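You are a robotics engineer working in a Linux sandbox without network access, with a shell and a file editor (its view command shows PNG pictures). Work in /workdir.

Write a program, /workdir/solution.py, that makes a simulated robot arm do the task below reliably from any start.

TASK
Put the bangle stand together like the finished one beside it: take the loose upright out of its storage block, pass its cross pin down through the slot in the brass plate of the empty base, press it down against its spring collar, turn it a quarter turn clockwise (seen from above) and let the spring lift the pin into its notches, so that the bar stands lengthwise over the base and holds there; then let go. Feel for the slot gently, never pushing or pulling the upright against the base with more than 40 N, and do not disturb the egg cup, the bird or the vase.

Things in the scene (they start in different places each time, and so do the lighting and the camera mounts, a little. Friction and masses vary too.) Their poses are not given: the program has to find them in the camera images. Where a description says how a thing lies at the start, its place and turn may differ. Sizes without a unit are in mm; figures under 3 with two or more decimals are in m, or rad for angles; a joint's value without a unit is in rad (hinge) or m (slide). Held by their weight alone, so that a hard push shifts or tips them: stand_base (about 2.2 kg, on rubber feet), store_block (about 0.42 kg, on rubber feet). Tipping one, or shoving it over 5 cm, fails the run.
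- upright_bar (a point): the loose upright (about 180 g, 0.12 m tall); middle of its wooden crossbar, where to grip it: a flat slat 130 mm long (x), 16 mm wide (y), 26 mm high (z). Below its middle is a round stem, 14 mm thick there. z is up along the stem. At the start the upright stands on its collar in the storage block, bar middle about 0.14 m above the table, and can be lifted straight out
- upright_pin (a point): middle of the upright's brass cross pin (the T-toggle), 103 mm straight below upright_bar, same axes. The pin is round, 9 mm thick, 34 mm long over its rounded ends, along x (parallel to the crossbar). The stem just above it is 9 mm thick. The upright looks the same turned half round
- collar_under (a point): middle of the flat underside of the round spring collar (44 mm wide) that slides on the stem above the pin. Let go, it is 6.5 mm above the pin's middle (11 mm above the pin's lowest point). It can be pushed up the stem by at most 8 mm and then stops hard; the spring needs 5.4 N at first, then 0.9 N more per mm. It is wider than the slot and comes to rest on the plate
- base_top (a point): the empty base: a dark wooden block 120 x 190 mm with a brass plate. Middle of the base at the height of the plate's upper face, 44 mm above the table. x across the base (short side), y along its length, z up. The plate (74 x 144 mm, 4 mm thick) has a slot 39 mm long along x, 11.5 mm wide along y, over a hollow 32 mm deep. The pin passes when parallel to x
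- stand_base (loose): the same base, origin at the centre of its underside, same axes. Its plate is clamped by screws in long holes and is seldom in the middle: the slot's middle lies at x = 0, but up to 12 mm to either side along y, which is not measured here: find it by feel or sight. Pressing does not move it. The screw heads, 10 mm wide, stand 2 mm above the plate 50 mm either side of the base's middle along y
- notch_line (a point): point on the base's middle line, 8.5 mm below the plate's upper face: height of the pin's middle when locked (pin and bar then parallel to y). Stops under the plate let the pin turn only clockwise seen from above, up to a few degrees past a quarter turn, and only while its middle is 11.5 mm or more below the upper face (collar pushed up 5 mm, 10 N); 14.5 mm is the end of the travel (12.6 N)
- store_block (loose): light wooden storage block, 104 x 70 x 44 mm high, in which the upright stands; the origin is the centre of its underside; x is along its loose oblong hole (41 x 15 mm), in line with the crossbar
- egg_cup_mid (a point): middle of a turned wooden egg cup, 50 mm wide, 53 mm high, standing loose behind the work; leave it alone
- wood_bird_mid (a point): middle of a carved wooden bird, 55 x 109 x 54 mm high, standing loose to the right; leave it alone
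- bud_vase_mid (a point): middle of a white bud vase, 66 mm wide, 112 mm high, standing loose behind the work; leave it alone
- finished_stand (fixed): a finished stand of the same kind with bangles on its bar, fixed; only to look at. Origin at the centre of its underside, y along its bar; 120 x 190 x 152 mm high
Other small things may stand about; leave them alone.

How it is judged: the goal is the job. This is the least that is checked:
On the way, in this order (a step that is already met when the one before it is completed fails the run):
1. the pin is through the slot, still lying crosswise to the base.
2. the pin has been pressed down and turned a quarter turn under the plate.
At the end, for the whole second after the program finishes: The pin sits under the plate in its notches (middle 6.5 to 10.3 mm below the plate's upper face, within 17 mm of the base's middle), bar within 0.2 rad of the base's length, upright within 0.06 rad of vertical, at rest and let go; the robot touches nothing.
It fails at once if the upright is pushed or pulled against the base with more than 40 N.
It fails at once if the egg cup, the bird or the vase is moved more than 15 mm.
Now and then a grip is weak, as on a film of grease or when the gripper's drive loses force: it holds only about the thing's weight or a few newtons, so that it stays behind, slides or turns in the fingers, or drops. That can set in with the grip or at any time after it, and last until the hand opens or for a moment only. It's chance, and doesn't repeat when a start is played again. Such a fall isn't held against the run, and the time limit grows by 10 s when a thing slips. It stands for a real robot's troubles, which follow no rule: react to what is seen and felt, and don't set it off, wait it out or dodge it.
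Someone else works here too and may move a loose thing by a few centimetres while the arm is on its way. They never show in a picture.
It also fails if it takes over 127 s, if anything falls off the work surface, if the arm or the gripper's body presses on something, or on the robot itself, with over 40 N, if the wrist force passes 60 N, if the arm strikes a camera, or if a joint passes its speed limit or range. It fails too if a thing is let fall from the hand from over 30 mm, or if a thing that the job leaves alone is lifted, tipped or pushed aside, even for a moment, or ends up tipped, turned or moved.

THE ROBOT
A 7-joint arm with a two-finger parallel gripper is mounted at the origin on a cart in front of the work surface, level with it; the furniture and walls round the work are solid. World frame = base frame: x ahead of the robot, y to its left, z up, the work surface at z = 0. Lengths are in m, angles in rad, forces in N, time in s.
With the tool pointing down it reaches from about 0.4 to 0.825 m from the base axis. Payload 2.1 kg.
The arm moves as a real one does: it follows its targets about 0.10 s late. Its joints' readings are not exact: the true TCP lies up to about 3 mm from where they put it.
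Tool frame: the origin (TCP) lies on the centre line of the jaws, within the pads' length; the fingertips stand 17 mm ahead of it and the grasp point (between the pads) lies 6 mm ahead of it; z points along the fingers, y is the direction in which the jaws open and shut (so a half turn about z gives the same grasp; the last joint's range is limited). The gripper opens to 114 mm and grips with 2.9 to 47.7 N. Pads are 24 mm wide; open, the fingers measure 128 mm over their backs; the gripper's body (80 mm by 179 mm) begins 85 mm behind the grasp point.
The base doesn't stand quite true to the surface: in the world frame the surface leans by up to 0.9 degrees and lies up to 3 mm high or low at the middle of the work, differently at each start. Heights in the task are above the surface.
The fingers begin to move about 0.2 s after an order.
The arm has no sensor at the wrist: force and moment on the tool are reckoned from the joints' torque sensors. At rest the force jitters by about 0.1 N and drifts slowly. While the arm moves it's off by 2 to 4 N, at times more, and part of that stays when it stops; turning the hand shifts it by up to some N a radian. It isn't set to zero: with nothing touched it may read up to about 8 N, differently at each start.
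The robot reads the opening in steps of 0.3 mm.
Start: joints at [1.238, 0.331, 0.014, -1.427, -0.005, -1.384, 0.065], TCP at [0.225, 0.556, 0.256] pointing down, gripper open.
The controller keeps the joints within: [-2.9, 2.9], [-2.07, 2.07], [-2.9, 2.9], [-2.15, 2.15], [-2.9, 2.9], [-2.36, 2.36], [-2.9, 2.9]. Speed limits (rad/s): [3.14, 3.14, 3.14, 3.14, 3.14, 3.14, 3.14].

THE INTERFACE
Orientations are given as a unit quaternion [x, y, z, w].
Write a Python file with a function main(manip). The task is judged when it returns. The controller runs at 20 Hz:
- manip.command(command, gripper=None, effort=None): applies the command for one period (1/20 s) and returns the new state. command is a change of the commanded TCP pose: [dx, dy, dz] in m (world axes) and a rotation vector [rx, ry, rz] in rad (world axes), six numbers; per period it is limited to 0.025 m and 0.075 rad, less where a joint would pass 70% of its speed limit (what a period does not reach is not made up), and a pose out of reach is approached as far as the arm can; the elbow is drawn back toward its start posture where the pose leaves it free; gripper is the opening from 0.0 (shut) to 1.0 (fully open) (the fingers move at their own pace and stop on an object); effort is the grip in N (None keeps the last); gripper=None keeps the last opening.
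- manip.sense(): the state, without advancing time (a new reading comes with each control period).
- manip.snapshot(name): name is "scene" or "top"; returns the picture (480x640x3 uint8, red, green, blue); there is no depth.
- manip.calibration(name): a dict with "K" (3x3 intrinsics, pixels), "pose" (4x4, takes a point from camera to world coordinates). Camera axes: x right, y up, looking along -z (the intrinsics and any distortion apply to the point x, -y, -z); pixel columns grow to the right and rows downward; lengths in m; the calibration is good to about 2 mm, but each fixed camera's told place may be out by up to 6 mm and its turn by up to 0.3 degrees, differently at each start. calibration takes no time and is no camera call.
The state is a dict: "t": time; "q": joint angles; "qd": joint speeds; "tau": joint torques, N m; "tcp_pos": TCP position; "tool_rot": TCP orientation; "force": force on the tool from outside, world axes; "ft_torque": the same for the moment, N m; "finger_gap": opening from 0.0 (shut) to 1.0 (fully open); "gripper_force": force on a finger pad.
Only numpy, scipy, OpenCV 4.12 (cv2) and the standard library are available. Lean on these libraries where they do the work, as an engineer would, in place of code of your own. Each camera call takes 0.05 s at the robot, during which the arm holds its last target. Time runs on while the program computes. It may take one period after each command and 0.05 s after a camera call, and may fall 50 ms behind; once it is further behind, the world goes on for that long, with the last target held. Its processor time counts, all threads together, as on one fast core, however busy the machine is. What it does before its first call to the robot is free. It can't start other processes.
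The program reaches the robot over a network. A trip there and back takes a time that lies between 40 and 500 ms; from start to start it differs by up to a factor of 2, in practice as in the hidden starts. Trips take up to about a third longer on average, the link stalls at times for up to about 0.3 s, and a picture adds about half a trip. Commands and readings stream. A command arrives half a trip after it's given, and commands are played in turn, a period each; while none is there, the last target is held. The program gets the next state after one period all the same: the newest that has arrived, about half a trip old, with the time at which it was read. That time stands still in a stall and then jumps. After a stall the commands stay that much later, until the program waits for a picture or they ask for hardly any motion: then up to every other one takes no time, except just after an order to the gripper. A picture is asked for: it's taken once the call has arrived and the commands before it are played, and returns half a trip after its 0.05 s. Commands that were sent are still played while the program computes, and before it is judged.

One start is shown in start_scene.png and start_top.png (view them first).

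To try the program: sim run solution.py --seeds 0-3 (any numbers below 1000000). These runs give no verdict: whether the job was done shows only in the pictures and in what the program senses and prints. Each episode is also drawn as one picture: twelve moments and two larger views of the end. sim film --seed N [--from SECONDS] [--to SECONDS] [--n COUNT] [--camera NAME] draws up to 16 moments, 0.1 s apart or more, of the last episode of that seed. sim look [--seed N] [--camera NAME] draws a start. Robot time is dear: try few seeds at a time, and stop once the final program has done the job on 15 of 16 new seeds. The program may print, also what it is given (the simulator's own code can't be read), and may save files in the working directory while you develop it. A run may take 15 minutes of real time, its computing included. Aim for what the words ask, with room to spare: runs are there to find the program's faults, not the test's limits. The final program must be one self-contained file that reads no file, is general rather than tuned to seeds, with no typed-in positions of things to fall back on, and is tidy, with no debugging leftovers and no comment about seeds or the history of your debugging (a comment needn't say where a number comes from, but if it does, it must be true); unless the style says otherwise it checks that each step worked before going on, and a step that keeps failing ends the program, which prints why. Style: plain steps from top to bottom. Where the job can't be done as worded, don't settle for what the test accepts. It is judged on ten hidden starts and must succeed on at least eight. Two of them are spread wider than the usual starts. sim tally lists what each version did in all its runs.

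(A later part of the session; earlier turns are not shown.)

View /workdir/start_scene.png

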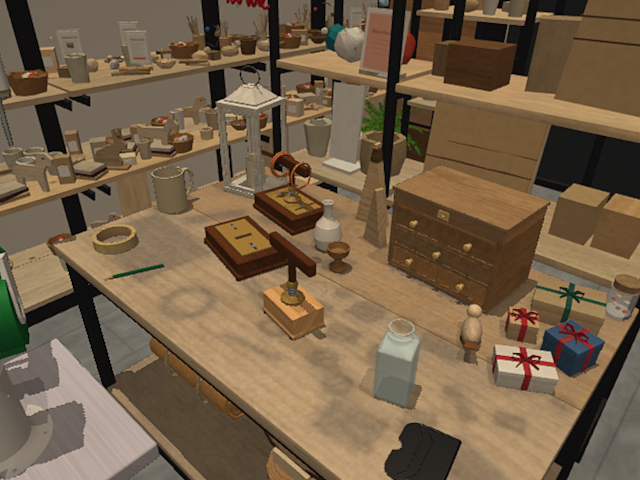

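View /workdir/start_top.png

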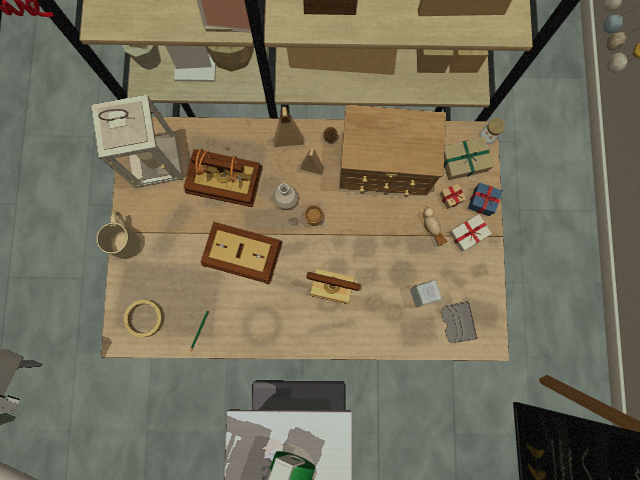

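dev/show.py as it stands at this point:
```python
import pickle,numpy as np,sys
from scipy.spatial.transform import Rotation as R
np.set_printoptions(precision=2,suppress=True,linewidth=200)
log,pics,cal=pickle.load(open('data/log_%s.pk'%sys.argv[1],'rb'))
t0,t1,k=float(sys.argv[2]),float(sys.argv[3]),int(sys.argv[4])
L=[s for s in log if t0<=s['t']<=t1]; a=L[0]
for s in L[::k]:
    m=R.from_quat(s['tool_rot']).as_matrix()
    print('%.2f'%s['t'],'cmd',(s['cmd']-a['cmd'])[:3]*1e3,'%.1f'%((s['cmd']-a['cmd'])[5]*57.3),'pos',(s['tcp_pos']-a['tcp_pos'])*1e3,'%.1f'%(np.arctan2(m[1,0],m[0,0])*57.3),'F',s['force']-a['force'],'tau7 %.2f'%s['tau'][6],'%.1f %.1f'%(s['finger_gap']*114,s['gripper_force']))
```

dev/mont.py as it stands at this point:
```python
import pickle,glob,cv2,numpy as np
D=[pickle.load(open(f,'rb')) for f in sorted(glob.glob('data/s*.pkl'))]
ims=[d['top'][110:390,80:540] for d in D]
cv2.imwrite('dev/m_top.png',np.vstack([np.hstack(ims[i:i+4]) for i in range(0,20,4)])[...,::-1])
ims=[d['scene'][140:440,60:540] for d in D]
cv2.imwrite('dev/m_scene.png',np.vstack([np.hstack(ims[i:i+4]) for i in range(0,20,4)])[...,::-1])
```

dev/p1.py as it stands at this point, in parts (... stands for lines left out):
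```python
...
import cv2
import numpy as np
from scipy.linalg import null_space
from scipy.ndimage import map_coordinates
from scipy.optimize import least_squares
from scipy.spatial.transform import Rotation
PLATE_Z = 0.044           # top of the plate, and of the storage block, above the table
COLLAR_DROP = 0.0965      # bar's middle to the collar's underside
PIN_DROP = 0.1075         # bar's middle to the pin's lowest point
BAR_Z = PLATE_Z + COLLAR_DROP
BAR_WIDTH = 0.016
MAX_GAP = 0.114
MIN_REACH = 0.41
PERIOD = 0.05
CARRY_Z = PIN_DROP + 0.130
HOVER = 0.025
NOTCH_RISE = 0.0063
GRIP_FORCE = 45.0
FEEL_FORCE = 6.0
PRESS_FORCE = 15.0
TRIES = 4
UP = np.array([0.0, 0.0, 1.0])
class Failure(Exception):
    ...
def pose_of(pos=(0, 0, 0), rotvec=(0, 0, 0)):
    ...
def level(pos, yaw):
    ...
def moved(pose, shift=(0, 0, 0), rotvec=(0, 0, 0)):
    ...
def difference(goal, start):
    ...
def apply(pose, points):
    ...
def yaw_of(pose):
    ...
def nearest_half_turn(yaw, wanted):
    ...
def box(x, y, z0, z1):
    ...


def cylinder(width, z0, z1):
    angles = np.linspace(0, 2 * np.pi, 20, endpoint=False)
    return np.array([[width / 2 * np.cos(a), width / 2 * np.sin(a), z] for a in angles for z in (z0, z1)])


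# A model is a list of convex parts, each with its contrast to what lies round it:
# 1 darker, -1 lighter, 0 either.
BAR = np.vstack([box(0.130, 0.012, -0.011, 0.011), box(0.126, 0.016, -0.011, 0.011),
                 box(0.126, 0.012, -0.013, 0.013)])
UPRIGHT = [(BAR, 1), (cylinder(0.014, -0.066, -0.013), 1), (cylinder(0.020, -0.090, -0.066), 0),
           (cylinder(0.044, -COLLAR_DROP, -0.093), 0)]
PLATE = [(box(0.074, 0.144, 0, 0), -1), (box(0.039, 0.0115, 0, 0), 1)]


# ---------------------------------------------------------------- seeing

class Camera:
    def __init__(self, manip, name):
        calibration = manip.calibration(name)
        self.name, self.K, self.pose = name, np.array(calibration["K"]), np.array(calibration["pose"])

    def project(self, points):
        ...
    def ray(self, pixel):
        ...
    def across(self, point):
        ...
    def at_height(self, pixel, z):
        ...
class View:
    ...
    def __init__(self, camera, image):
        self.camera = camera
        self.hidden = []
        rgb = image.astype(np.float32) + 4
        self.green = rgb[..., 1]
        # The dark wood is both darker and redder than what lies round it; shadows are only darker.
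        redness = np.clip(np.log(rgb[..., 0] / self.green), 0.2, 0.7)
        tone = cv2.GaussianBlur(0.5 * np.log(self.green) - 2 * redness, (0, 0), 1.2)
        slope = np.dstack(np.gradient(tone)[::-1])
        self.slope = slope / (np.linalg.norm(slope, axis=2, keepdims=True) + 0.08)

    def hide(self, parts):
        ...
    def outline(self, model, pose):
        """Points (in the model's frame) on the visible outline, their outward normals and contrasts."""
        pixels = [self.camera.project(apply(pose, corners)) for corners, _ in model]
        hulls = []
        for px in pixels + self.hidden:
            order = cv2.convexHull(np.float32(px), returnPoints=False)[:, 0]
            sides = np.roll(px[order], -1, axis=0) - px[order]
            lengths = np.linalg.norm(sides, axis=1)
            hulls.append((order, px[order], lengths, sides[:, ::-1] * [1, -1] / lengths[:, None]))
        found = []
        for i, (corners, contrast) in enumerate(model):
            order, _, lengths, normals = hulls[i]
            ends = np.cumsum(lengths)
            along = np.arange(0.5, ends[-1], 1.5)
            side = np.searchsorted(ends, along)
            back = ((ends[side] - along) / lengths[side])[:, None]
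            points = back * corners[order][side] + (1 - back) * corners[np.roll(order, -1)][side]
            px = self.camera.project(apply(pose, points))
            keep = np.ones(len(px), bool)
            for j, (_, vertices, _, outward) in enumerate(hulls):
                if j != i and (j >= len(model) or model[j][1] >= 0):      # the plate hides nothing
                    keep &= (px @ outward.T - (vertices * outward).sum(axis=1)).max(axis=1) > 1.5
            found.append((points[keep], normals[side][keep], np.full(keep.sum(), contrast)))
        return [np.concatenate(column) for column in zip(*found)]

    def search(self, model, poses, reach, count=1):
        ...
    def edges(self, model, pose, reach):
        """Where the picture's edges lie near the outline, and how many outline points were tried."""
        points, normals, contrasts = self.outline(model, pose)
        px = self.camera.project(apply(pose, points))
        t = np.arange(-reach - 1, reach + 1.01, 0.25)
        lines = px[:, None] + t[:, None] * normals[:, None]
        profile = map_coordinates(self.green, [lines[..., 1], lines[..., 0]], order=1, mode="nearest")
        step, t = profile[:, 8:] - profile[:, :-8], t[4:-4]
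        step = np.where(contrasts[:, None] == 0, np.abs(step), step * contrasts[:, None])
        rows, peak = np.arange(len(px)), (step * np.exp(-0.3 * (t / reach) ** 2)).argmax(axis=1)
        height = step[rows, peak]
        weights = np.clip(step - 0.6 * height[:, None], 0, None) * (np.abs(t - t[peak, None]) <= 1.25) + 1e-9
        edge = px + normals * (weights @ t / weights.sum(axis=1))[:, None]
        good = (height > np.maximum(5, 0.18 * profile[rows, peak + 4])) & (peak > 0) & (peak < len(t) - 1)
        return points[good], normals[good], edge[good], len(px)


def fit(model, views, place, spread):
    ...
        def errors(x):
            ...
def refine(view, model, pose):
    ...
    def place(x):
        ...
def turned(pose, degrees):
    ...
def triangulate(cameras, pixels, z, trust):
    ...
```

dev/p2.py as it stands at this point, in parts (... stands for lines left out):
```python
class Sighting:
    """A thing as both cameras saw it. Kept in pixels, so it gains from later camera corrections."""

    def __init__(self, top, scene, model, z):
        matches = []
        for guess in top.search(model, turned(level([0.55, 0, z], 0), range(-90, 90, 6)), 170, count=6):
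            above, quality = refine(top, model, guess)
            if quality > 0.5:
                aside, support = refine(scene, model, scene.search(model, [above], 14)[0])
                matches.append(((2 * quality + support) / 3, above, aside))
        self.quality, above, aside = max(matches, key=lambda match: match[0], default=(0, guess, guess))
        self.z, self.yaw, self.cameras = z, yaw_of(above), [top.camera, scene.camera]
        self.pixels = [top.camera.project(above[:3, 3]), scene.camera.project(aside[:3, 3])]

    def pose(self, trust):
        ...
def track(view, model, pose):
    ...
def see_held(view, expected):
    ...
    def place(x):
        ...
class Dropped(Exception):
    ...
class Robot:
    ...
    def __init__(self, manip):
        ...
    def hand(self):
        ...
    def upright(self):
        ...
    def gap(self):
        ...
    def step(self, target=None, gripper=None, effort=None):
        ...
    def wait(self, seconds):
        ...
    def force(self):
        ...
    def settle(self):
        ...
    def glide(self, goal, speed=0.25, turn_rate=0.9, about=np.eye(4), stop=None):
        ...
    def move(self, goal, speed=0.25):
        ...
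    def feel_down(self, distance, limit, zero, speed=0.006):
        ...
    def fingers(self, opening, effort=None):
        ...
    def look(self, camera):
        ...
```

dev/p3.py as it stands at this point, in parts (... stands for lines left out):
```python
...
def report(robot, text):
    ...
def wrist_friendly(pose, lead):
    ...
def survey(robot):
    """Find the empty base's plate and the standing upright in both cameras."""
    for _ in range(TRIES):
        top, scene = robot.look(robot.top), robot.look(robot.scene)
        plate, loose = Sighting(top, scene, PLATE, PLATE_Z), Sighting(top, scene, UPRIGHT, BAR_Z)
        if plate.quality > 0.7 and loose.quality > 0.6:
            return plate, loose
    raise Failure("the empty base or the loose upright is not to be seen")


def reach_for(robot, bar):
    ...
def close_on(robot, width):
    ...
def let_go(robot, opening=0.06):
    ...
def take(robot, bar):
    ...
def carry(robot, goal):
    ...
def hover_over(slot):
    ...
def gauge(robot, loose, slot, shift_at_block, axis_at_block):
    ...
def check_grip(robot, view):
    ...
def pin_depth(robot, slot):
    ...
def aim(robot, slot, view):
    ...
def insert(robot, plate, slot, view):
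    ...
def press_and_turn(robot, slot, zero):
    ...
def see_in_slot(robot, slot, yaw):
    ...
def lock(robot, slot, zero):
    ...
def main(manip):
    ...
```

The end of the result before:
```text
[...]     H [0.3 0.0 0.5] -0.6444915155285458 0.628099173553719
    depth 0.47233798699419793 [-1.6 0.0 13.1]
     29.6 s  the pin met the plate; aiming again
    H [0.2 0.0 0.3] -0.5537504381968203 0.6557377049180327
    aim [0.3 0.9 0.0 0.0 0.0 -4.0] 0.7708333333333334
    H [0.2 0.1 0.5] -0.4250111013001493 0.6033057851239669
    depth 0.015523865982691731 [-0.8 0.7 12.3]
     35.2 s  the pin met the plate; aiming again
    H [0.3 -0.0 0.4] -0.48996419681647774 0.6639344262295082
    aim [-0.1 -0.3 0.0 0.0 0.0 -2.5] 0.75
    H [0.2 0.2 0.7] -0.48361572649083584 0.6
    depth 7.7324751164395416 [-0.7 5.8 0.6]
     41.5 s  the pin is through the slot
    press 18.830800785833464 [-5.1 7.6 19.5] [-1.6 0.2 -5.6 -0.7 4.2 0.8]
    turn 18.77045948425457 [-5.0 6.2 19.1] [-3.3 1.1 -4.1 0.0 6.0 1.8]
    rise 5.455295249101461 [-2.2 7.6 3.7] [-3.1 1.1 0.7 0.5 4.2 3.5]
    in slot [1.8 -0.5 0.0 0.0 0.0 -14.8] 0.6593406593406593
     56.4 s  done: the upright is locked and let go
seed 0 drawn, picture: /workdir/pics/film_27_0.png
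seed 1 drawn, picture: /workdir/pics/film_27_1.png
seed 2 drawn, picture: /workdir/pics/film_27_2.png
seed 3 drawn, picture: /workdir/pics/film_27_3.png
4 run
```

```bash
cd /workdir; cat > dev/dbg.py <<'E'
import sys,pickle; sys.path.insert(0,'dev')
exec(open('dev/p1.py').read()+open('dev/p2.py').read()+open('dev/p3.py').read())
np.set_printoptions(precision=1,suppress=True,linewidth=200,legacy='1.25')
class Replay:
    def __init__(s,key):
        s.log,s.pics,s.cal=pickle.load(open('data/log_%s.pk'%key,'rb')); s.i=0
    def calibration(s,n): return s.cal[n]
    def sense(s): return s.pics[s.i][2]
    def command(s,*a,**k): return s.sense()
    def snapshot(s,n): return s.pics[s.i][1]
def getview(r,i):
    r.manip.i=i; n=r.manip.pics[i][0]; v=r.look(getattr(r,n)); v.rgb=r.manip.pics[i][1]; return v
def draw(view,items,c,k=5,half=64):
    c=view.camera.project(c).round().astype(int)
    M=np.float32([[k,0,k*(half-c[0])],[0,k,k*(half-c[1])]])
    im=cv2.warpAffine(view.rgb,M,(2*half*k,2*half*k),flags=cv2.INTER_CUBIC)
    im=np.uint8(255*(im/255.)**0.7)
    for model,pose in items:
        P,N,S=view.outline(model,pose)
        for p in view.camera.project(apply(pose,P)): cv2.circle(im,tuple(int(round(a)) for a in M@np.r_[p,1]),1,(0,255,255),-1)
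        for p in view.edges(model,pose,1.5)[2]: cv2.circle(im,tuple(int(round(a)) for a in M@np.r_[p,1]),1,(255,0,255),-1)
    return im
def grid(ims,n,f='dev/z.png'):
    ims=ims+[ims[0]*0]*(-len(ims)%n)
    cv2.imwrite(f,np.vstack([np.hstack(ims[i:i+n]) for i in range(0,len(ims),n)])[...,::-1])
E
cat > dev/t3.py <<'E'
exec(open('dev/dbg.py').read())
ims=[]
for key,idx in (('30007',[4,6,7]),('28089',[4,5,6,7,8,9])):
    r=Robot(Replay(key)); pl=Sighting(getview(r,0),getview(r,1),PLATE,PLATE_Z).pose(1.5)
    for i in idx:
        v=getview(r,i); o,sw,q=see_held(v,r.hand); U=moved(r.hand@pose_of(rotvec=[0,sw,0]),o); print(key,i,o*1e3,q)
        it=[(UPRIGHT,U)]
        if i>=7: it.append((PLATE,track(v,PLATE,pl)[0]))
        ims.append(draw(v,it,r.hand[:3,3]-0.07*UP))
grid(ims,3)
E
python3 dev/t3.py
```

View /workdir/dev/z.png

```text
30007 4 [1.6 0.8 3.5] 0.6976744186046512
30007 6 [2.3 1.7 6.9] 0.8
30007 7 [4.5 0.1 6.5] 0.8229166666666666
28089 4 [-3.2  2.6 -1.7] 0.4838709677419355
28089 5 [-4.2  3.6 -2.2] 0.47619047619047616
28089 6 [-1.7  0.4 -1.4] 0.7333333333333333
28089 7 [ 0.9 -2.7 -4.4] 0.640625
28089 8 [ 1.5 -2.9 -4.1] 0.6141732283464567
28089 9 [ 1.6 -2.8 -3.7] 0.5079365079365079
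```

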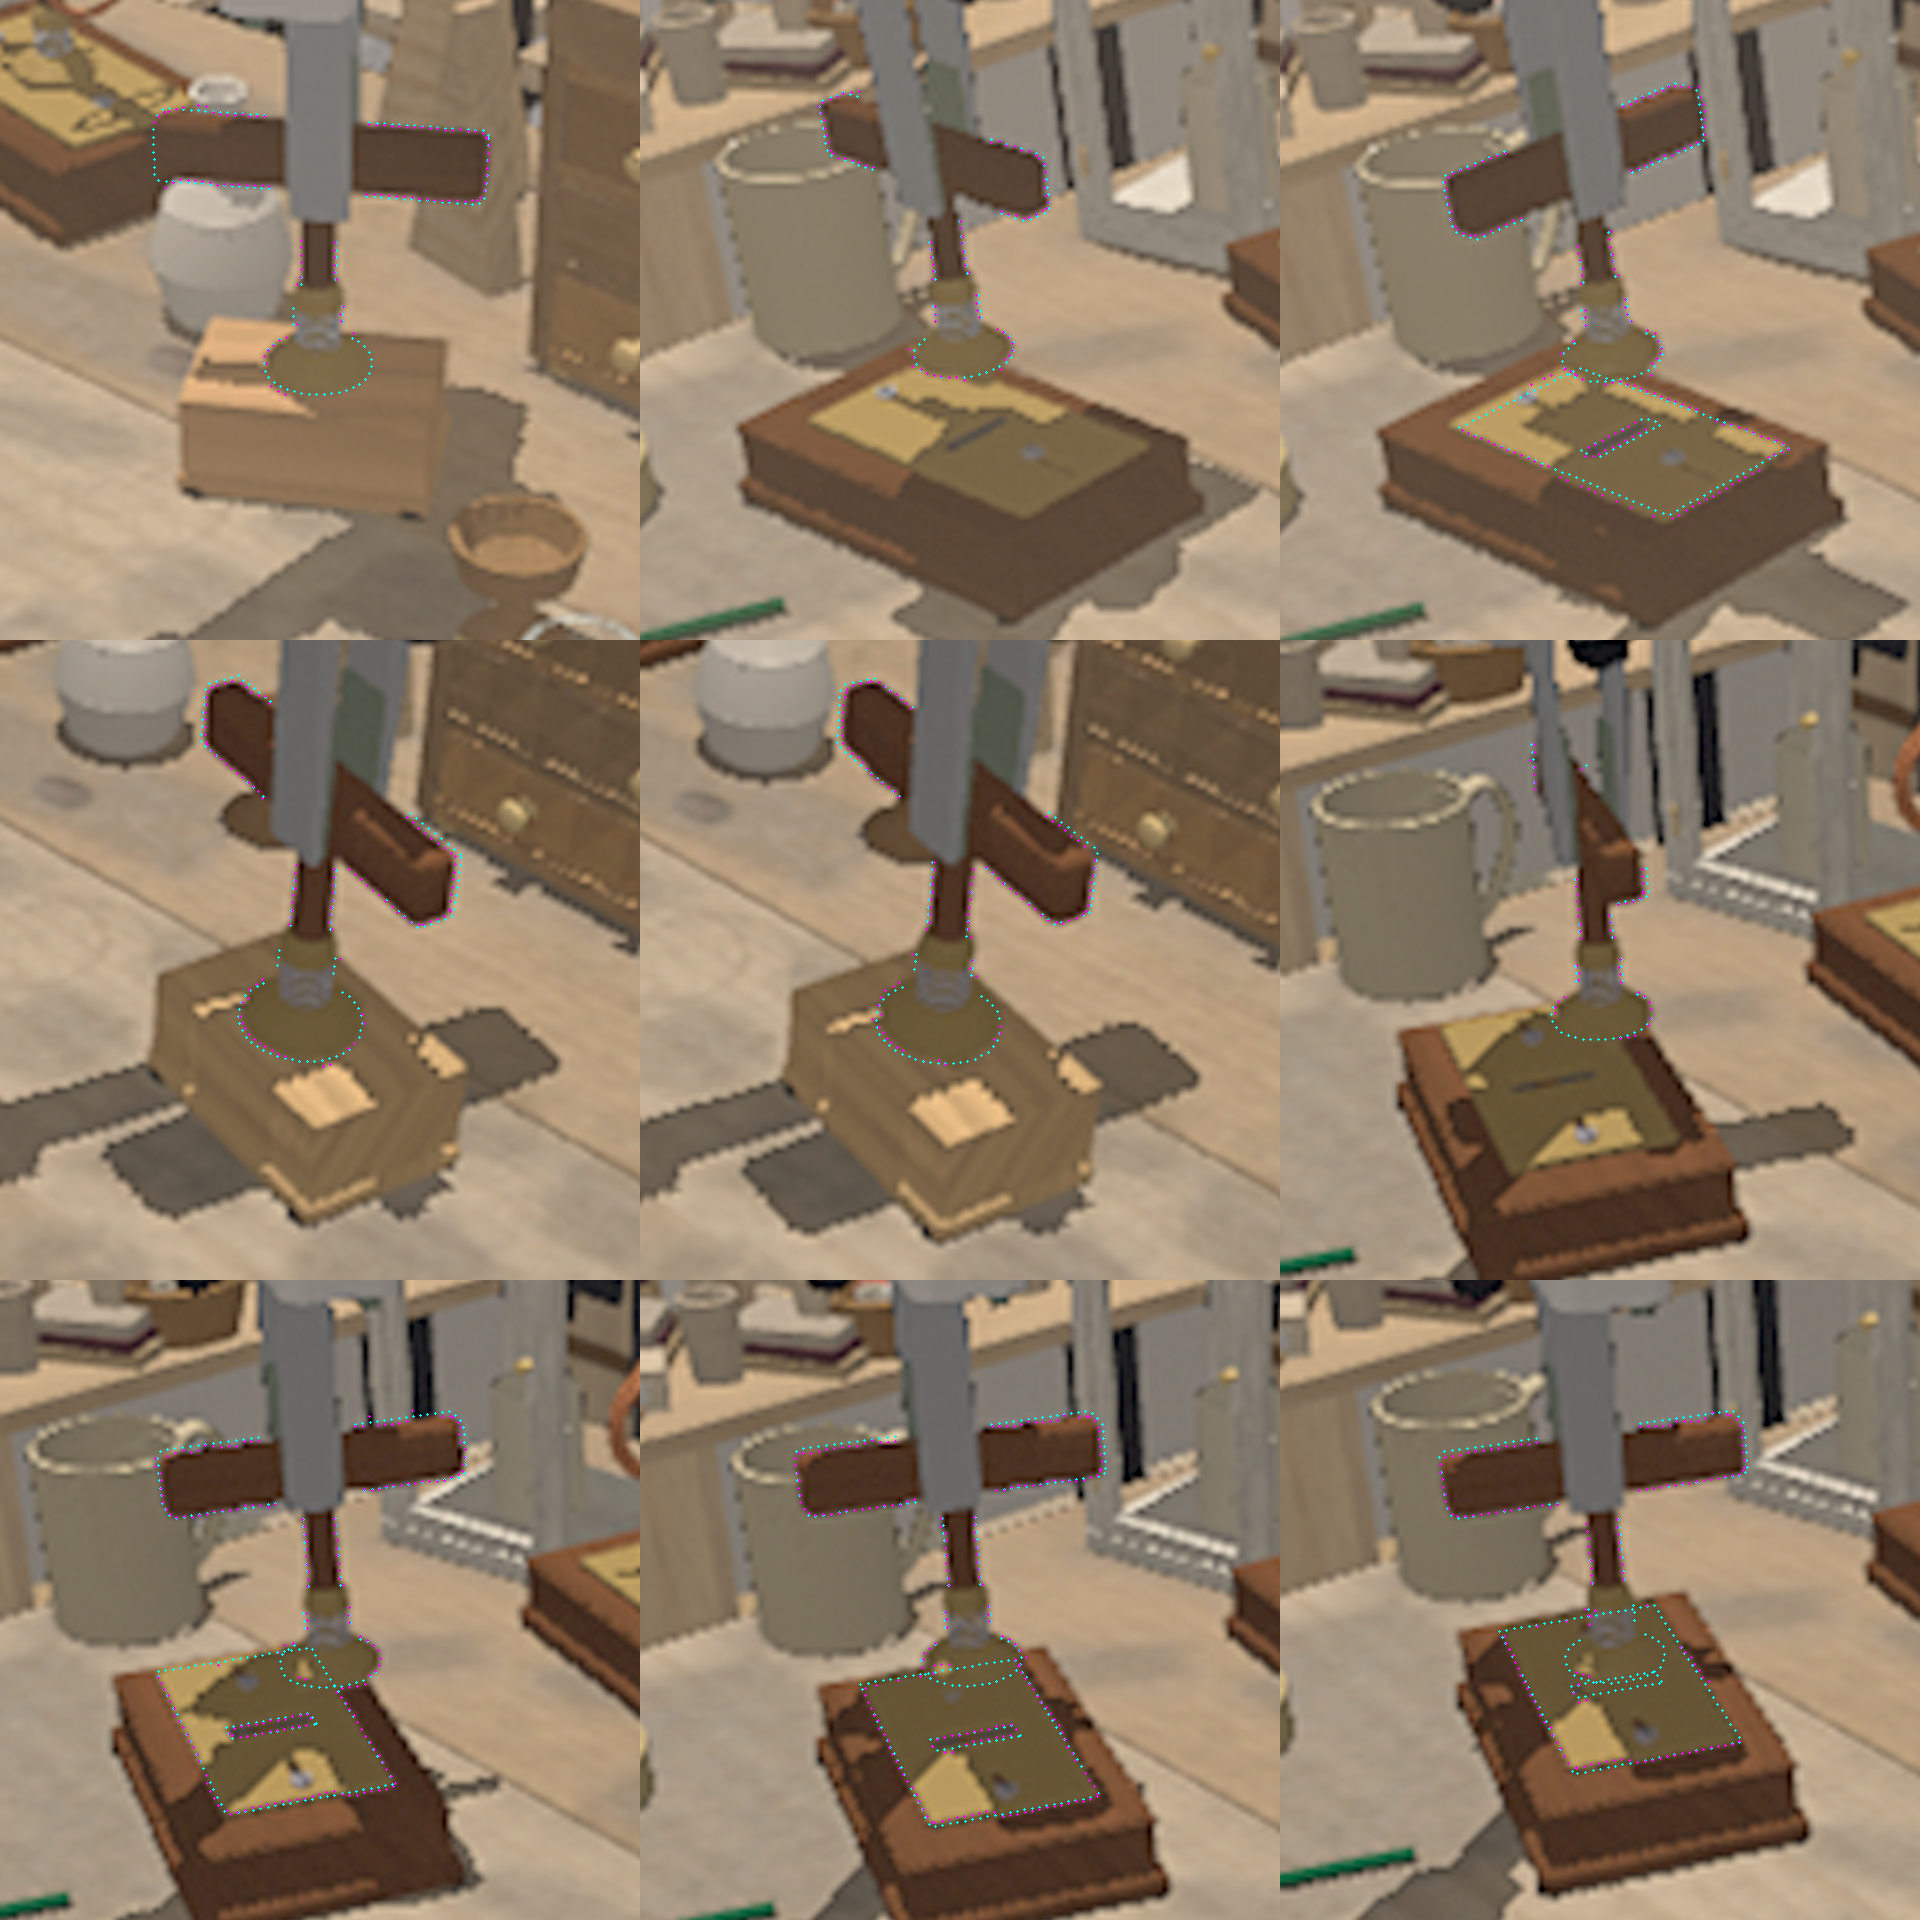

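```bash
cd /workdir; cat > dev/t4.py <<'E'
exec(open('dev/dbg.py').read())
import glob
np.set_printoptions(precision=2)
class M:
    def __init__(s,d): s.d=d
    def calibration(s,n): return s.d[n+'_cal']
data=[]
for f in sorted(glob.glob('data/s*.pkl')):
    d=pickle.load(open(f,'rb'))
    cams=[Camera(M(d),n) for n in ('top','scene')]; top,sc=[View(c,d[c.name]) for c in cams]; sc.rgb=d['scene']
    U=Sighting(top,sc,UPRIGHT,BAR_Z); P=Sighting(top,sc,PLATE,PLATE_Z)
    data.append((sc,level(sc.camera.at_height(U.pixels[1],BAR_Z),U.yaw),level(sc.camera.at_height(P.pixels[1],PLATE_Z),P.yaw)))
pickle.dump(data,open('data/fits.pk','wb'))
def stats(model,k,label):
    R={}
    for row in data:
        v=row[0]; pose,q=refine(v,model,row[k]); P,N,E,n=v.edges(model,pose,2)
        r=((E-v.camera.project(apply(pose,P)))*N).sum(1)
        for p,nn,x in zip(P,N,r): R.setdefault(label(p)+(' down' if nn[1]>.6 else ' up' if nn[1]<-.6 else ' side'),[]).append(x)
    for k in sorted(R): print(k,len(R[k]),'%.2f %.2f'%(np.median(R[k]),np.std(R[k])))
stats(UPRIGHT,1,lambda p:'bar' if p[2]>-.0135 else 'stem' if p[2]>-.066 else 'ferr' if p[2]>-.0905 else 'collar')
stats(PLATE,2,lambda p:'slot' if abs(p[0])<.021 and abs(p[1])<.007 else 'plate')
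grid([draw(data[i][0],[(UPRIGHT,data[i][1])],data[i][1][:3,3]-0.05*UP,9,50) for i in (5,10,13,17)],2)
E
python3 dev/t4.py
```

View /workdir/dev/z.png

```text
bar down 568 -0.26 0.31
bar side 408 -0.08 0.41
bar up 627 -0.31 0.46
collar down 279 0.15 0.56
collar side 176 0.18 0.59
collar up 124 0.39 0.65
ferr side 124 -0.21 0.52
ferr up 1 -0.02 0.00
stem side 387 -0.09 0.24
plate down 880 0.10 0.20
plate side 346 0.12 0.16
plate up 932 0.24 0.33
slot down 247 -0.04 0.24
slot side 66 -0.03 0.20
slot up 248 -0.14 0.28
```

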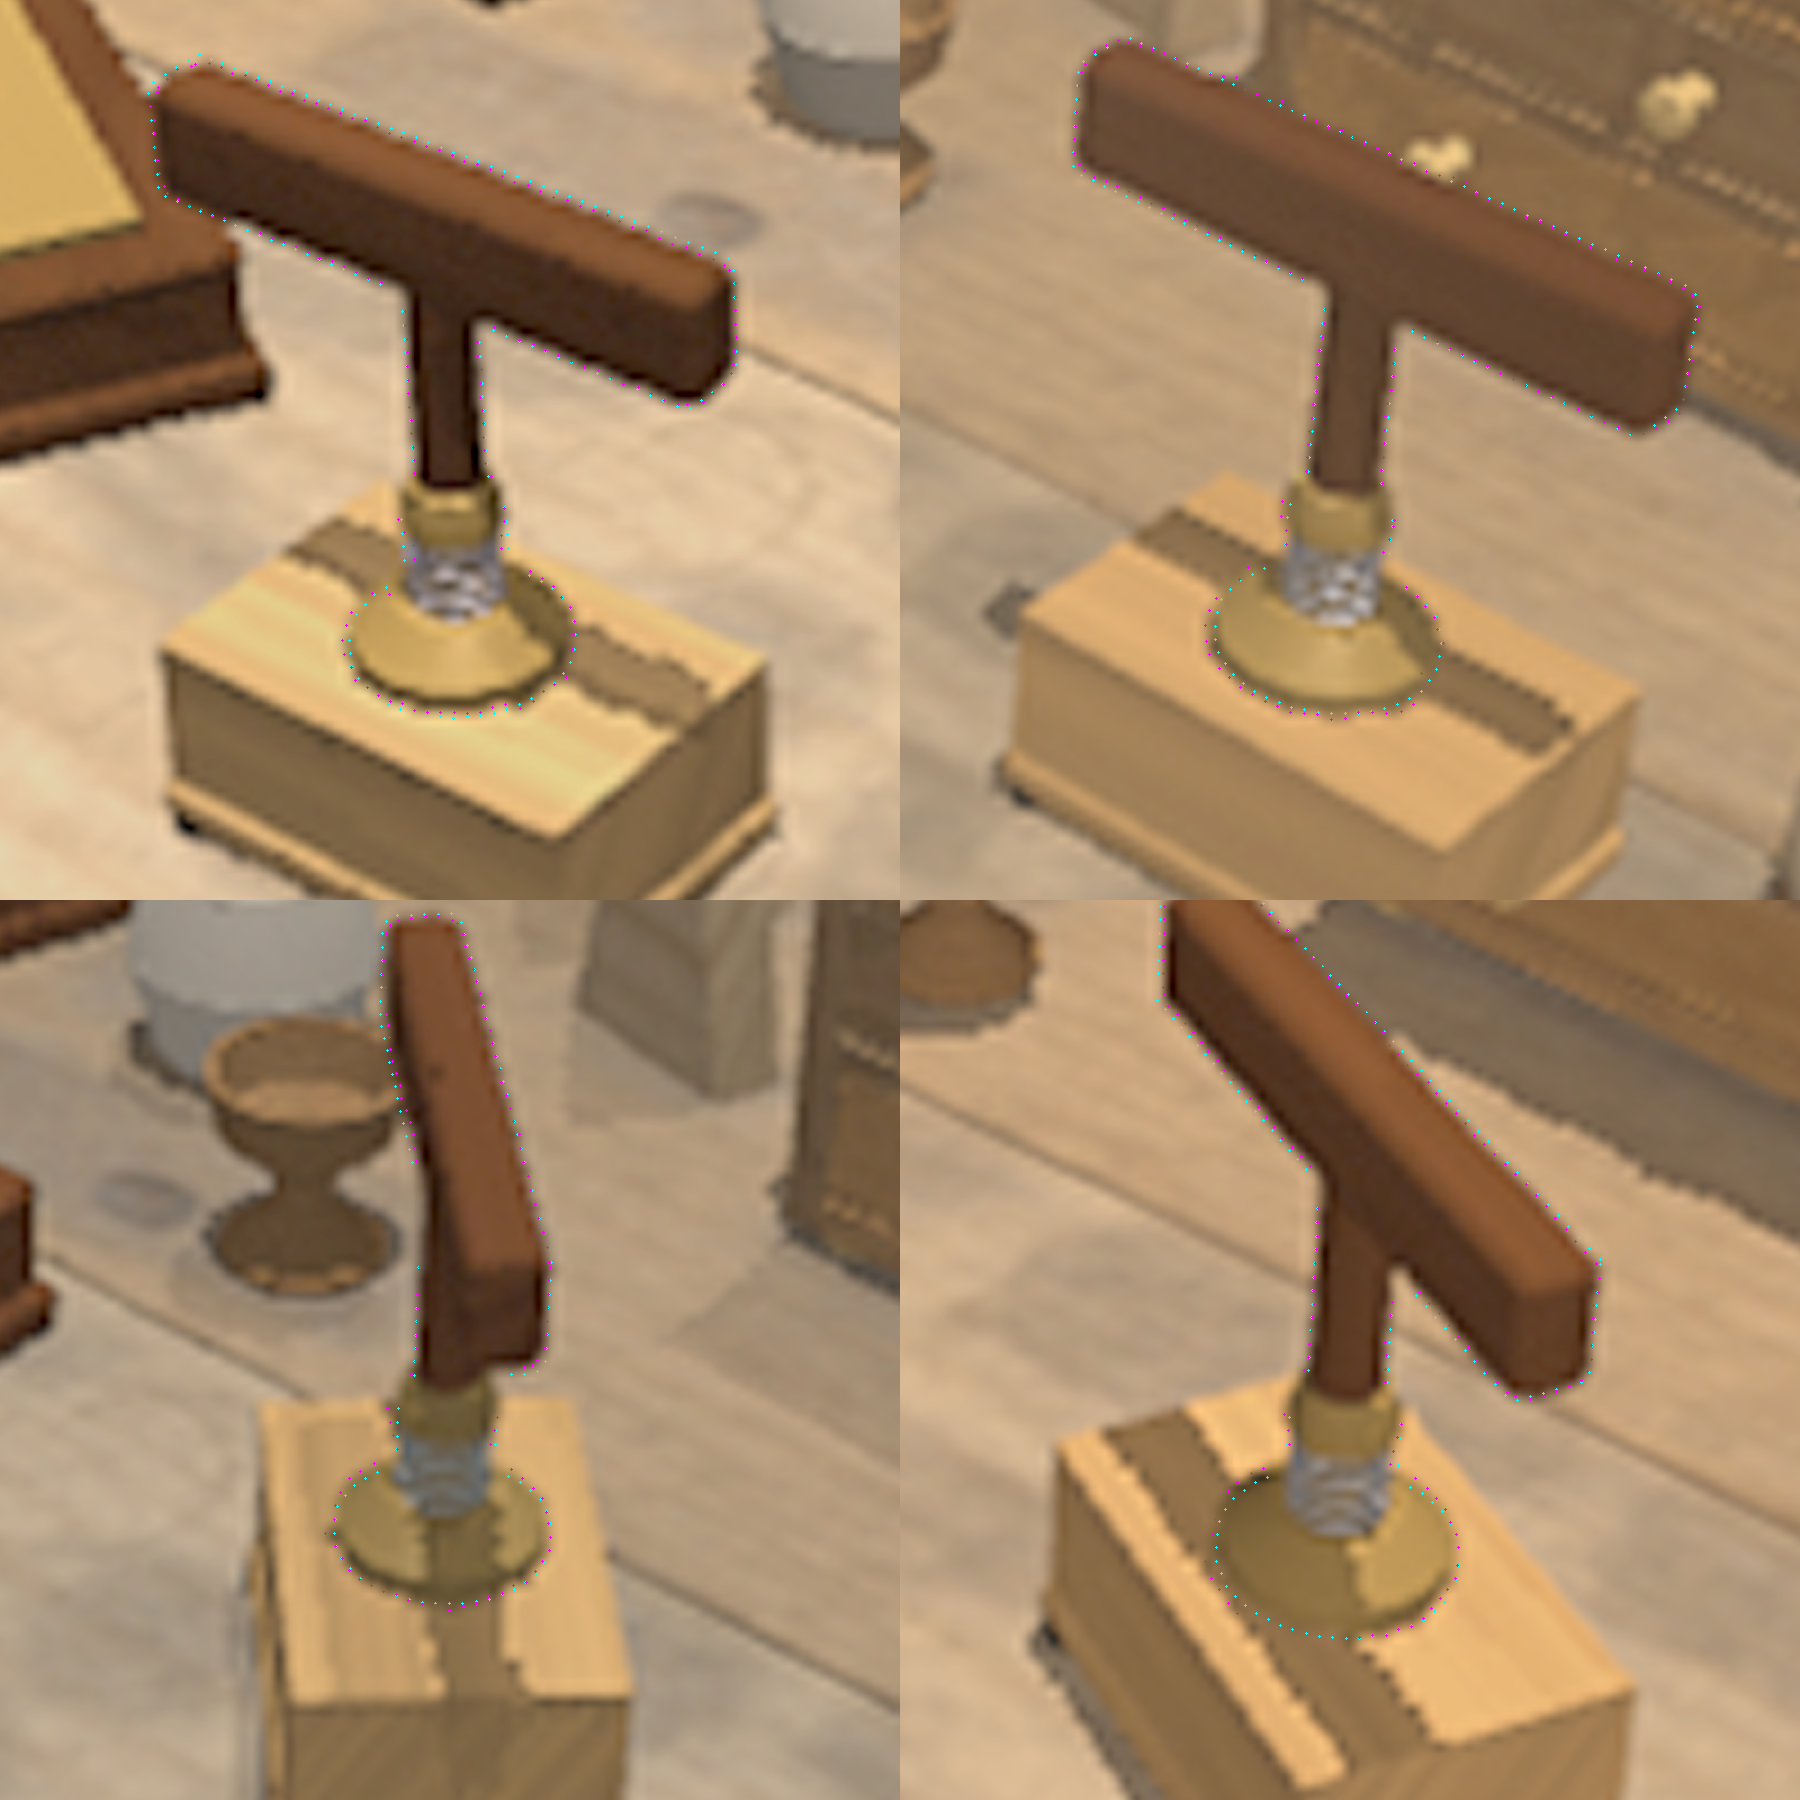

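```bash
cd /workdir; python3 - <<'E'
s=open('dev/p1.py').read()
a=s.index('BAR = np.vstack'); b=s.index('PLATE = [')
s=s[:a]+'''BAR = np.vstack([box(0.130, 0.010, -0.010, 0.010), box(0.125, 0.016, -0.0095, 0.0095),
                 box(0.125, 0.009, -0.013, 0.013)])
UPRIGHT = [(BAR, 1), (cylinder(0.0138, -0.064, -0.013), 1), (cylinder(0.019, -0.090, -0.064), 0),
           (cylinder(0.0445, -COLLAR_DROP, -0.0925), 0)]
'''+s[b:]
open('dev/p1.py','w').write(s)
E
python3 dev/t4.py
cat > dev/t5.py <<'E'
exec(open('dev/dbg.py').read())
ims=[]
for key in sys.argv[1:]:
    r=Robot(Replay(key)); P=Sighting(getview(r,0),getview(r,1),PLATE,PLATE_Z); pl=P.pose(1.5)
    zmin=min(s['tcp_pos'][2] for s in r.manip.log[-500:] if s['finger_gap']<.2); n=len(r.manip.pics)
    for i in range(n-5,n-1):
        v=getview(r,i); H=r.hand; o,sw,q=see_held(v,H); U=moved(H@pose_of(rotvec=[0,sw,0]),o)
        z=zmin-PIN_DROP+0.019
        r.scene.pose[:3,3]-=o; U=moved(U,-o); v.hide([apply(U,c) for c,_ in UPRIGHT])
        p0=level(np.r_[H[:2,3],z],P.yaw); p,qp=track(v,PLATE,p0)
        pin=apply(U,np.array([0,0,-PIN_DROP])); rel=apply(np.linalg.inv(p),pin)
        print(key,i,'pin in plate',rel*1e3,'q %.2f %.2f yaw %.0f'%(q,qp,P.yaw*57.3), 'hand',H[:3,3]*1e3)
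        v.hidden=v.hidden[:3]
        if i==n-2: ims.append(draw(v,[(UPRIGHT,U),(PLATE,p)],H[:3,3]-0.07*UP,8,50))
        r.scene.pose[:3,3]+=o
grid(ims,2)
E
python3 dev/t5.py 28089 49203 97871
```

```text
bar down 572 0.10 0.27
bar side 380 0.02 0.34
bar up 627 0.13 0.40
collar down 286 0.09 0.61
collar side 185 0.01 0.58
collar up 136 0.24 0.64
ferr side 103 -0.04 0.46
stem side 386 -0.05 0.20
plate down 880 0.10 0.20
plate side 346 0.12 0.16
plate up 932 0.24 0.33
slot down 247 -0.04 0.24
slot side 66 -0.03 0.20
slot up 248 -0.14 0.28
28089 10 pin in plate [ 1.4 -0.6 24.8] q 0.72 0.77 yaw -21 hand [510.5 223.4 177.3]
28089 11 pin in plate [ 1.2  2.6 -0.2] q 0.70 0.52 yaw -21 hand [510.9 224.7 152.4]
28089 12 pin in plate [ 1.2  0.7 24.8] q 0.76 0.75 yaw -21 hand [510.8 224.3 177.3]
28089 13 pin in plate [ 0.7  8.3 -7.9] q 0.73 0.59 yaw -21 hand [512.3 228.9 144.7]
49203 6 pin in plate [-11.8  14.2  26.7] q 0.83 0.72 yaw 20 hand [ 443.  -215.6  174.4]
49203 7 pin in plate [-11.9  15.4  27.8] q 0.90 0.67 yaw 20 hand [ 443.1 -215.6  175.5]
49203 8 pin in plate [ 2.7 -0.2 23.2] q 0.79 0.62 yaw 20 hand [ 462.6 -224.8  170.9]
49203 9 pin in plate [ 1.1 -0.1 -9.3] q 0.69 0.63 yaw 20 hand [ 461.7 -224.9  138.4]
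97871 5 pin in plate [  2.6 -17.   -4.9] q 0.79 0.35 yaw -20 hand [566.1 251.1 147.3]
97871 6 pin in plate [-4.4  1.8 24.1] q 0.66 0.78 yaw -20 hand [ 463.1 -263.5  176.3]
97871 7 pin in plate [-6.7  2.8 24.1] q 0.80 0.79 yaw -20 hand [ 463.1 -263.5  176.3]
97871 8 pin in plate [-0.6 -0.6 -8.1] q 0.84 0.77 yaw -20 hand [ 467.3 -269.   144.1]
```

View /workdir/dev/z.png

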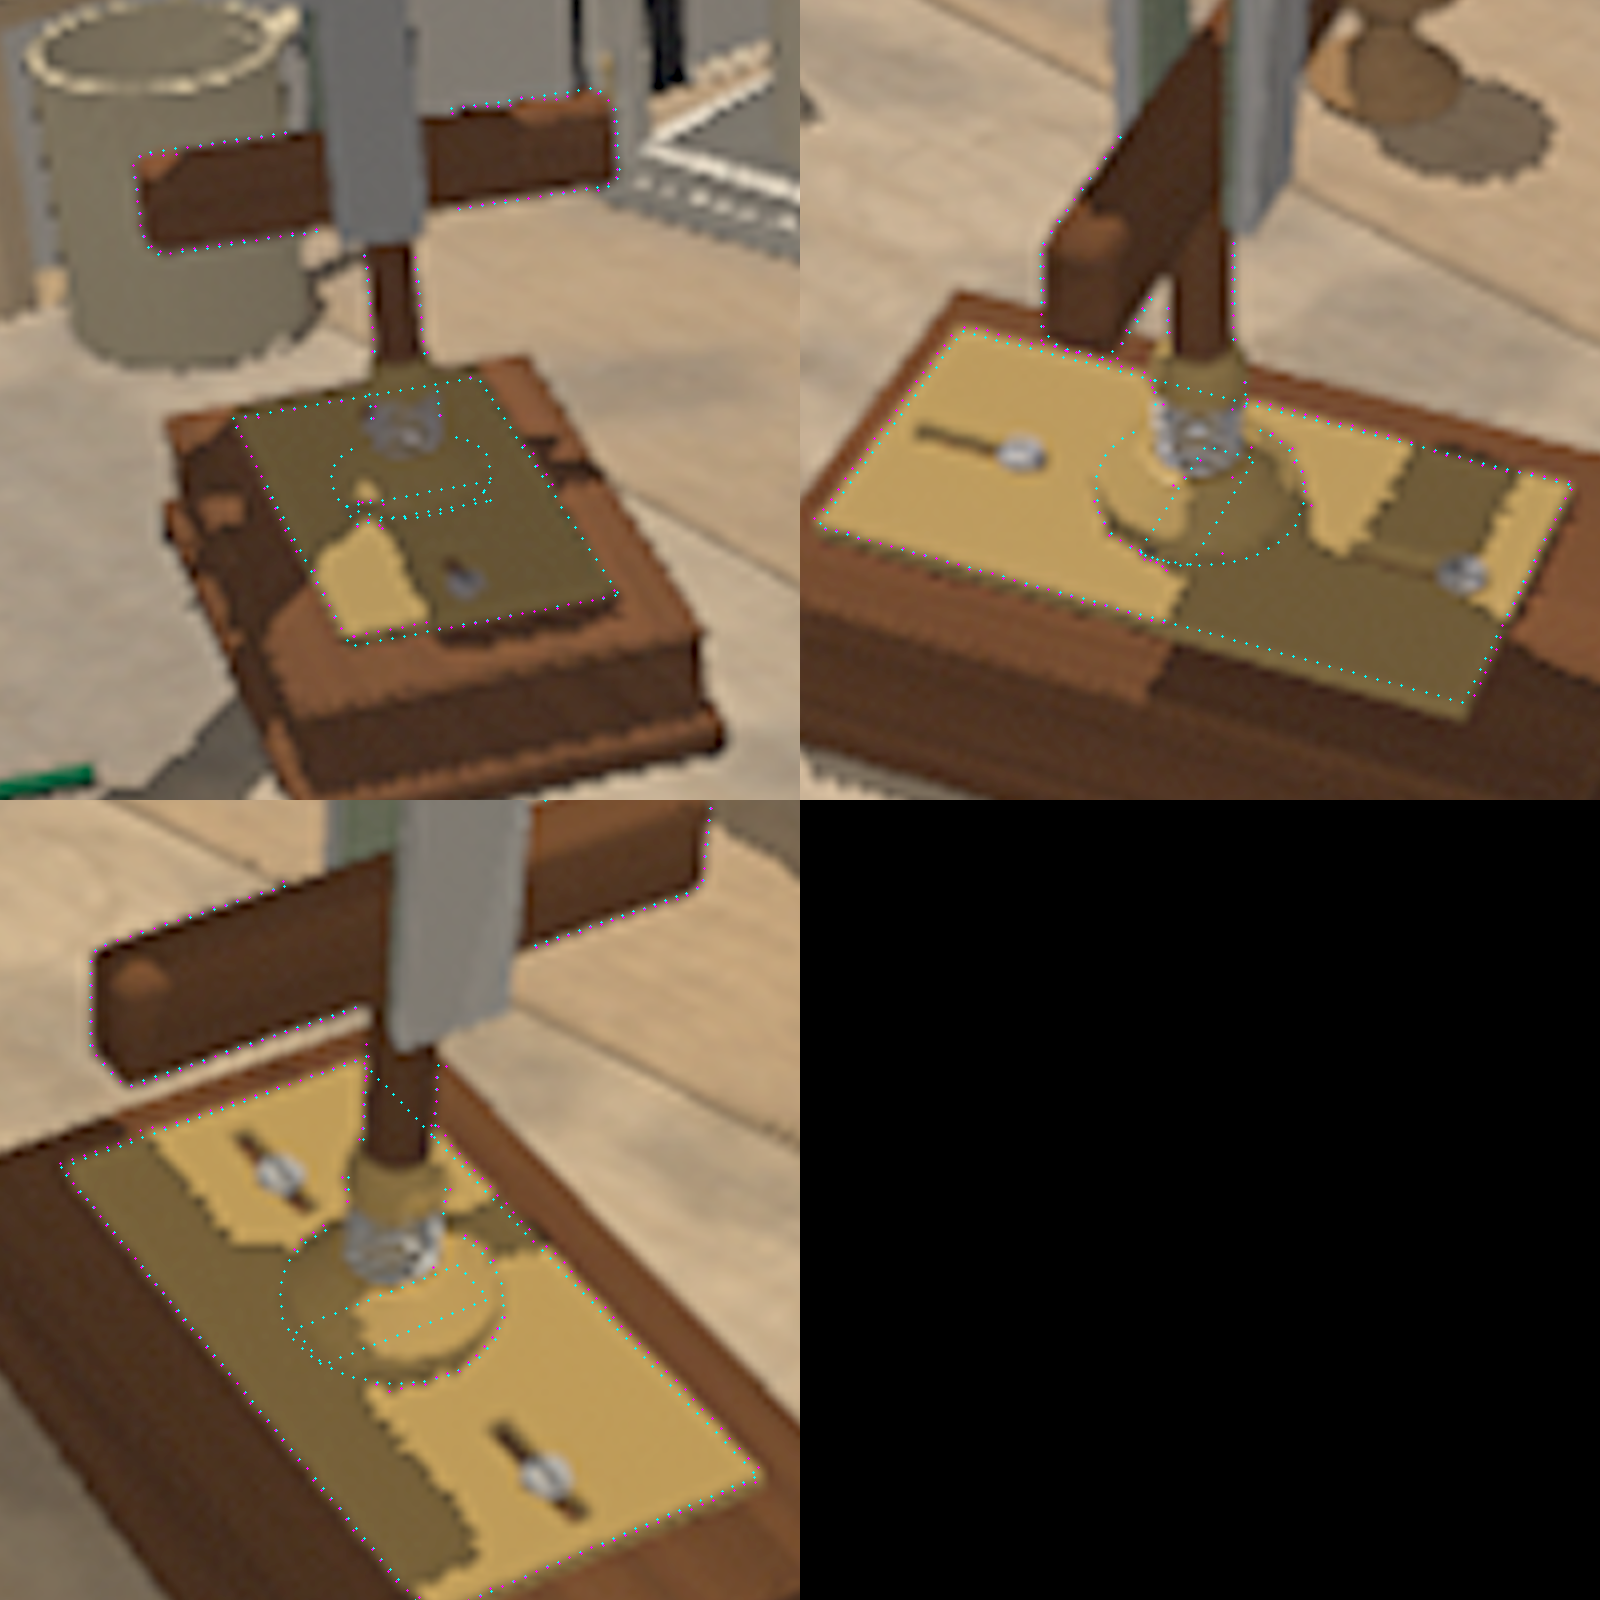

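```bash
cd /workdir; python3 - <<'E'
s=open('dev/p1.py').read()
a=s.index('# A model is'); b=s.index('# ---------------------------------------------------------------- seeing')
s=s[:a]+'''# A model is a list of convex parts, each with the way it stands out from what lies round it.
DARKER, YELLOWER, ANYHOW = 1, -1, 0
BAR = np.vstack([box(0.130, 0.010, -0.010, 0.010), box(0.125, 0.016, -0.0097, 0.0097),
                 box(0.125, 0.0095, -0.013, 0.013)])
UPRIGHT = [(BAR, DARKER), (cylinder(0.0138, -0.064, -0.013), DARKER),
           (cylinder(0.019, -0.090, -0.064), ANYHOW), (cylinder(0.0445, -COLLAR_DROP, -0.0925), ANYHOW)]
PLATE = [(box(0.074, 0.144, -0.004, 0), YELLOWER)]
SLOT = [(box(0.039, 0.0115, 0, 0), DARKER)]


'''+s[b:]
s=s.replace("        self.green = rgb[..., 1]\n","        self.green = rgb[..., 1]\n        self.yellow = 128 * (self.green / rgb[..., 0]) ** 2\n")
s=s.replace("model[j][1] >= 0):      # the plate hides nothing","model[j][1] != YELLOWER):      # the plate hides nothing")
s=s.replace('''        profile = map_coordinates(self.green, [lines[..., 1], lines[..., 0]], order=1, mode="nearest")
''','''        green, yellow = (map_coordinates(channel, [lines[..., 1], lines[..., 0]], order=1, mode="nearest")
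                         for channel in (self.green, self.yellow))
        profile = np.where(contrasts[:, None] == YELLOWER, yellow, green)
''').replace("contrasts[:, None] == 0","contrasts[:, None] == ANYHOW")
open('dev/p1.py','w').write(s)
s=open('dev/p2.py').read()
s=s.replace("def __init__(self, top, scene, model, z):","def __init__(self, top, scene, model, z, marks=()):").replace("top.search(model,","top.search([*model, *marks],").replace("refine(top, model, guess)","refine(top, [*model, *marks], guess)")
open('dev/p2.py','w').write(s)
s=open('dev/p3.py').read()
s=s.replace("Sighting(top, scene, PLATE, PLATE_Z)","Sighting(top, scene, PLATE, PLATE_Z, SLOT)")
open('dev/p3.py','w').write(s)
E
sed -i 's/PLATE,PLATE_Z)/PLATE,PLATE_Z,SLOT)/' dev/t4.py dev/t5.py; sed -i "s/^stats(PLATE.*/stats(PLATE,2,lambda p:'plate')/; s/^    data.append/    print('%.2f %.2f'%(P.quality,U.quality),end='; ')\n    data.append/" dev/t4.py; python3 dev/t4.py;python3 dev/t5.py 28089 49203 97871 69055 94197
```

```text
1.00 0.92; 0.90 0.89; 1.00 0.89; 0.92 0.90; 0.94 0.86; 0.98 0.95; 0.93 0.89; 1.00 0.94; 1.00 0.92; 0.96 0.91; 0.99 0.81; 1.00 0.90; 0.99 0.90; 1.00 0.94; 0.92 0.78; 0.92 0.88; 1.00 0.87; 0.93 0.91; 0.95 0.92; 1.00 0.85; bar down 573 0.05 0.26
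bar side 378 0.01 0.35
bar up 630 0.06 0.39
collar down 287 0.09 0.61
collar side 186 0.01 0.59
collar up 136 0.23 0.64
ferr side 104 -0.03 0.47
stem side 386 -0.06 0.20
plate down 880 0.11 0.15
plate side 390 0.17 0.18
plate up 885 0.23 0.36
28089 10 pin in plate [ 0.3 -4.9 24.8] q 0.73 0.90 yaw -21 hand [510.5 223.4 177.3]
28089 11 pin in plate [ 0.5 -3.9 -0.2] q 0.71 0.84 yaw -21 hand [510.9 224.7 152.4]
28089 12 pin in plate [ 0.2 -3.9 24.8] q 0.73 0.90 yaw -21 hand [510.8 224.3 177.3]
28089 13 pin in plate [ 0.1  1.9 -7.9] q 0.71 0.84 yaw -21 hand [512.3 228.9 144.7]
49203 6 pin in plate [-11.6  14.   26.7] q 0.83 0.73 yaw 20 hand [ 443.  -215.6  174.4]
49203 7 pin in plate [-11.8  15.2  27.8] q 0.90 0.73 yaw 20 hand [ 443.1 -215.6  175.5]
49203 8 pin in plate [ 2.4 -0.1 23.2] q 0.79 0.74 yaw 20 hand [ 462.6 -224.8  170.9]
49203 9 pin in plate [ 0.9 -0.1 -9.3] q 0.69 0.69 yaw 20 hand [ 461.7 -224.9  138.4]
97871 5 pin in plate [-204.4 -141.2   -4.9] q 0.79 0.31 yaw -20 hand [566.1 251.1 147.3]
97871 6 pin in plate [-5.5  1.5 24.1] q 0.67 0.99 yaw -20 hand [ 463.1 -263.5  176.3]
97871 7 pin in plate [-7.9  2.2 24.1] q 0.80 1.00 yaw -20 hand [ 463.1 -263.5  176.3]
97871 8 pin in plate [-2.2 -1.1 -8.1] q 0.84 1.00 yaw -20 hand [ 467.3 -269.   144.1]
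69055 4 pin in plate [  -3.5 -160.5   -8.8] q 0.82 0.18 yaw -22 hand [ 448.5 -169.1  140.7]
69055 5 pin in plate [  -5.  -159.6   81.1] q 0.67 0.24 yaw -22 hand [ 447.6 -168.9  230.5]
69055 6 pin in plate [  -6.1 -158.3   81. ] q 0.77 0.24 yaw -22 hand [ 447.6 -168.9  230.5]
69055 7 pin in plate [ 0.1 -0.8 29.2] q 0.84 0.89 yaw -22 hand [543.8  59.3 178.7]
94197 4 pin in plate [ -28.4 -139.3  -13.6] q 0.87 0.09 yaw -26 hand [ 446.  -116.1  140.5]
94197 5 pin in plate [-71.8   6.6  76.6] q 0.69 0.24 yaw -26 hand [ 445.8 -116.2  230.7]
94197 6 pin in plate [-69.9  -8.3  76.4] q 0.78 0.27 yaw -26 hand [ 446.4 -116.2  230.5]
94197 7 pin in plate [ 0.4 -2.4 28.2] q 0.83 0.95 yaw -26 hand [509.9 129.4 182.2]
```

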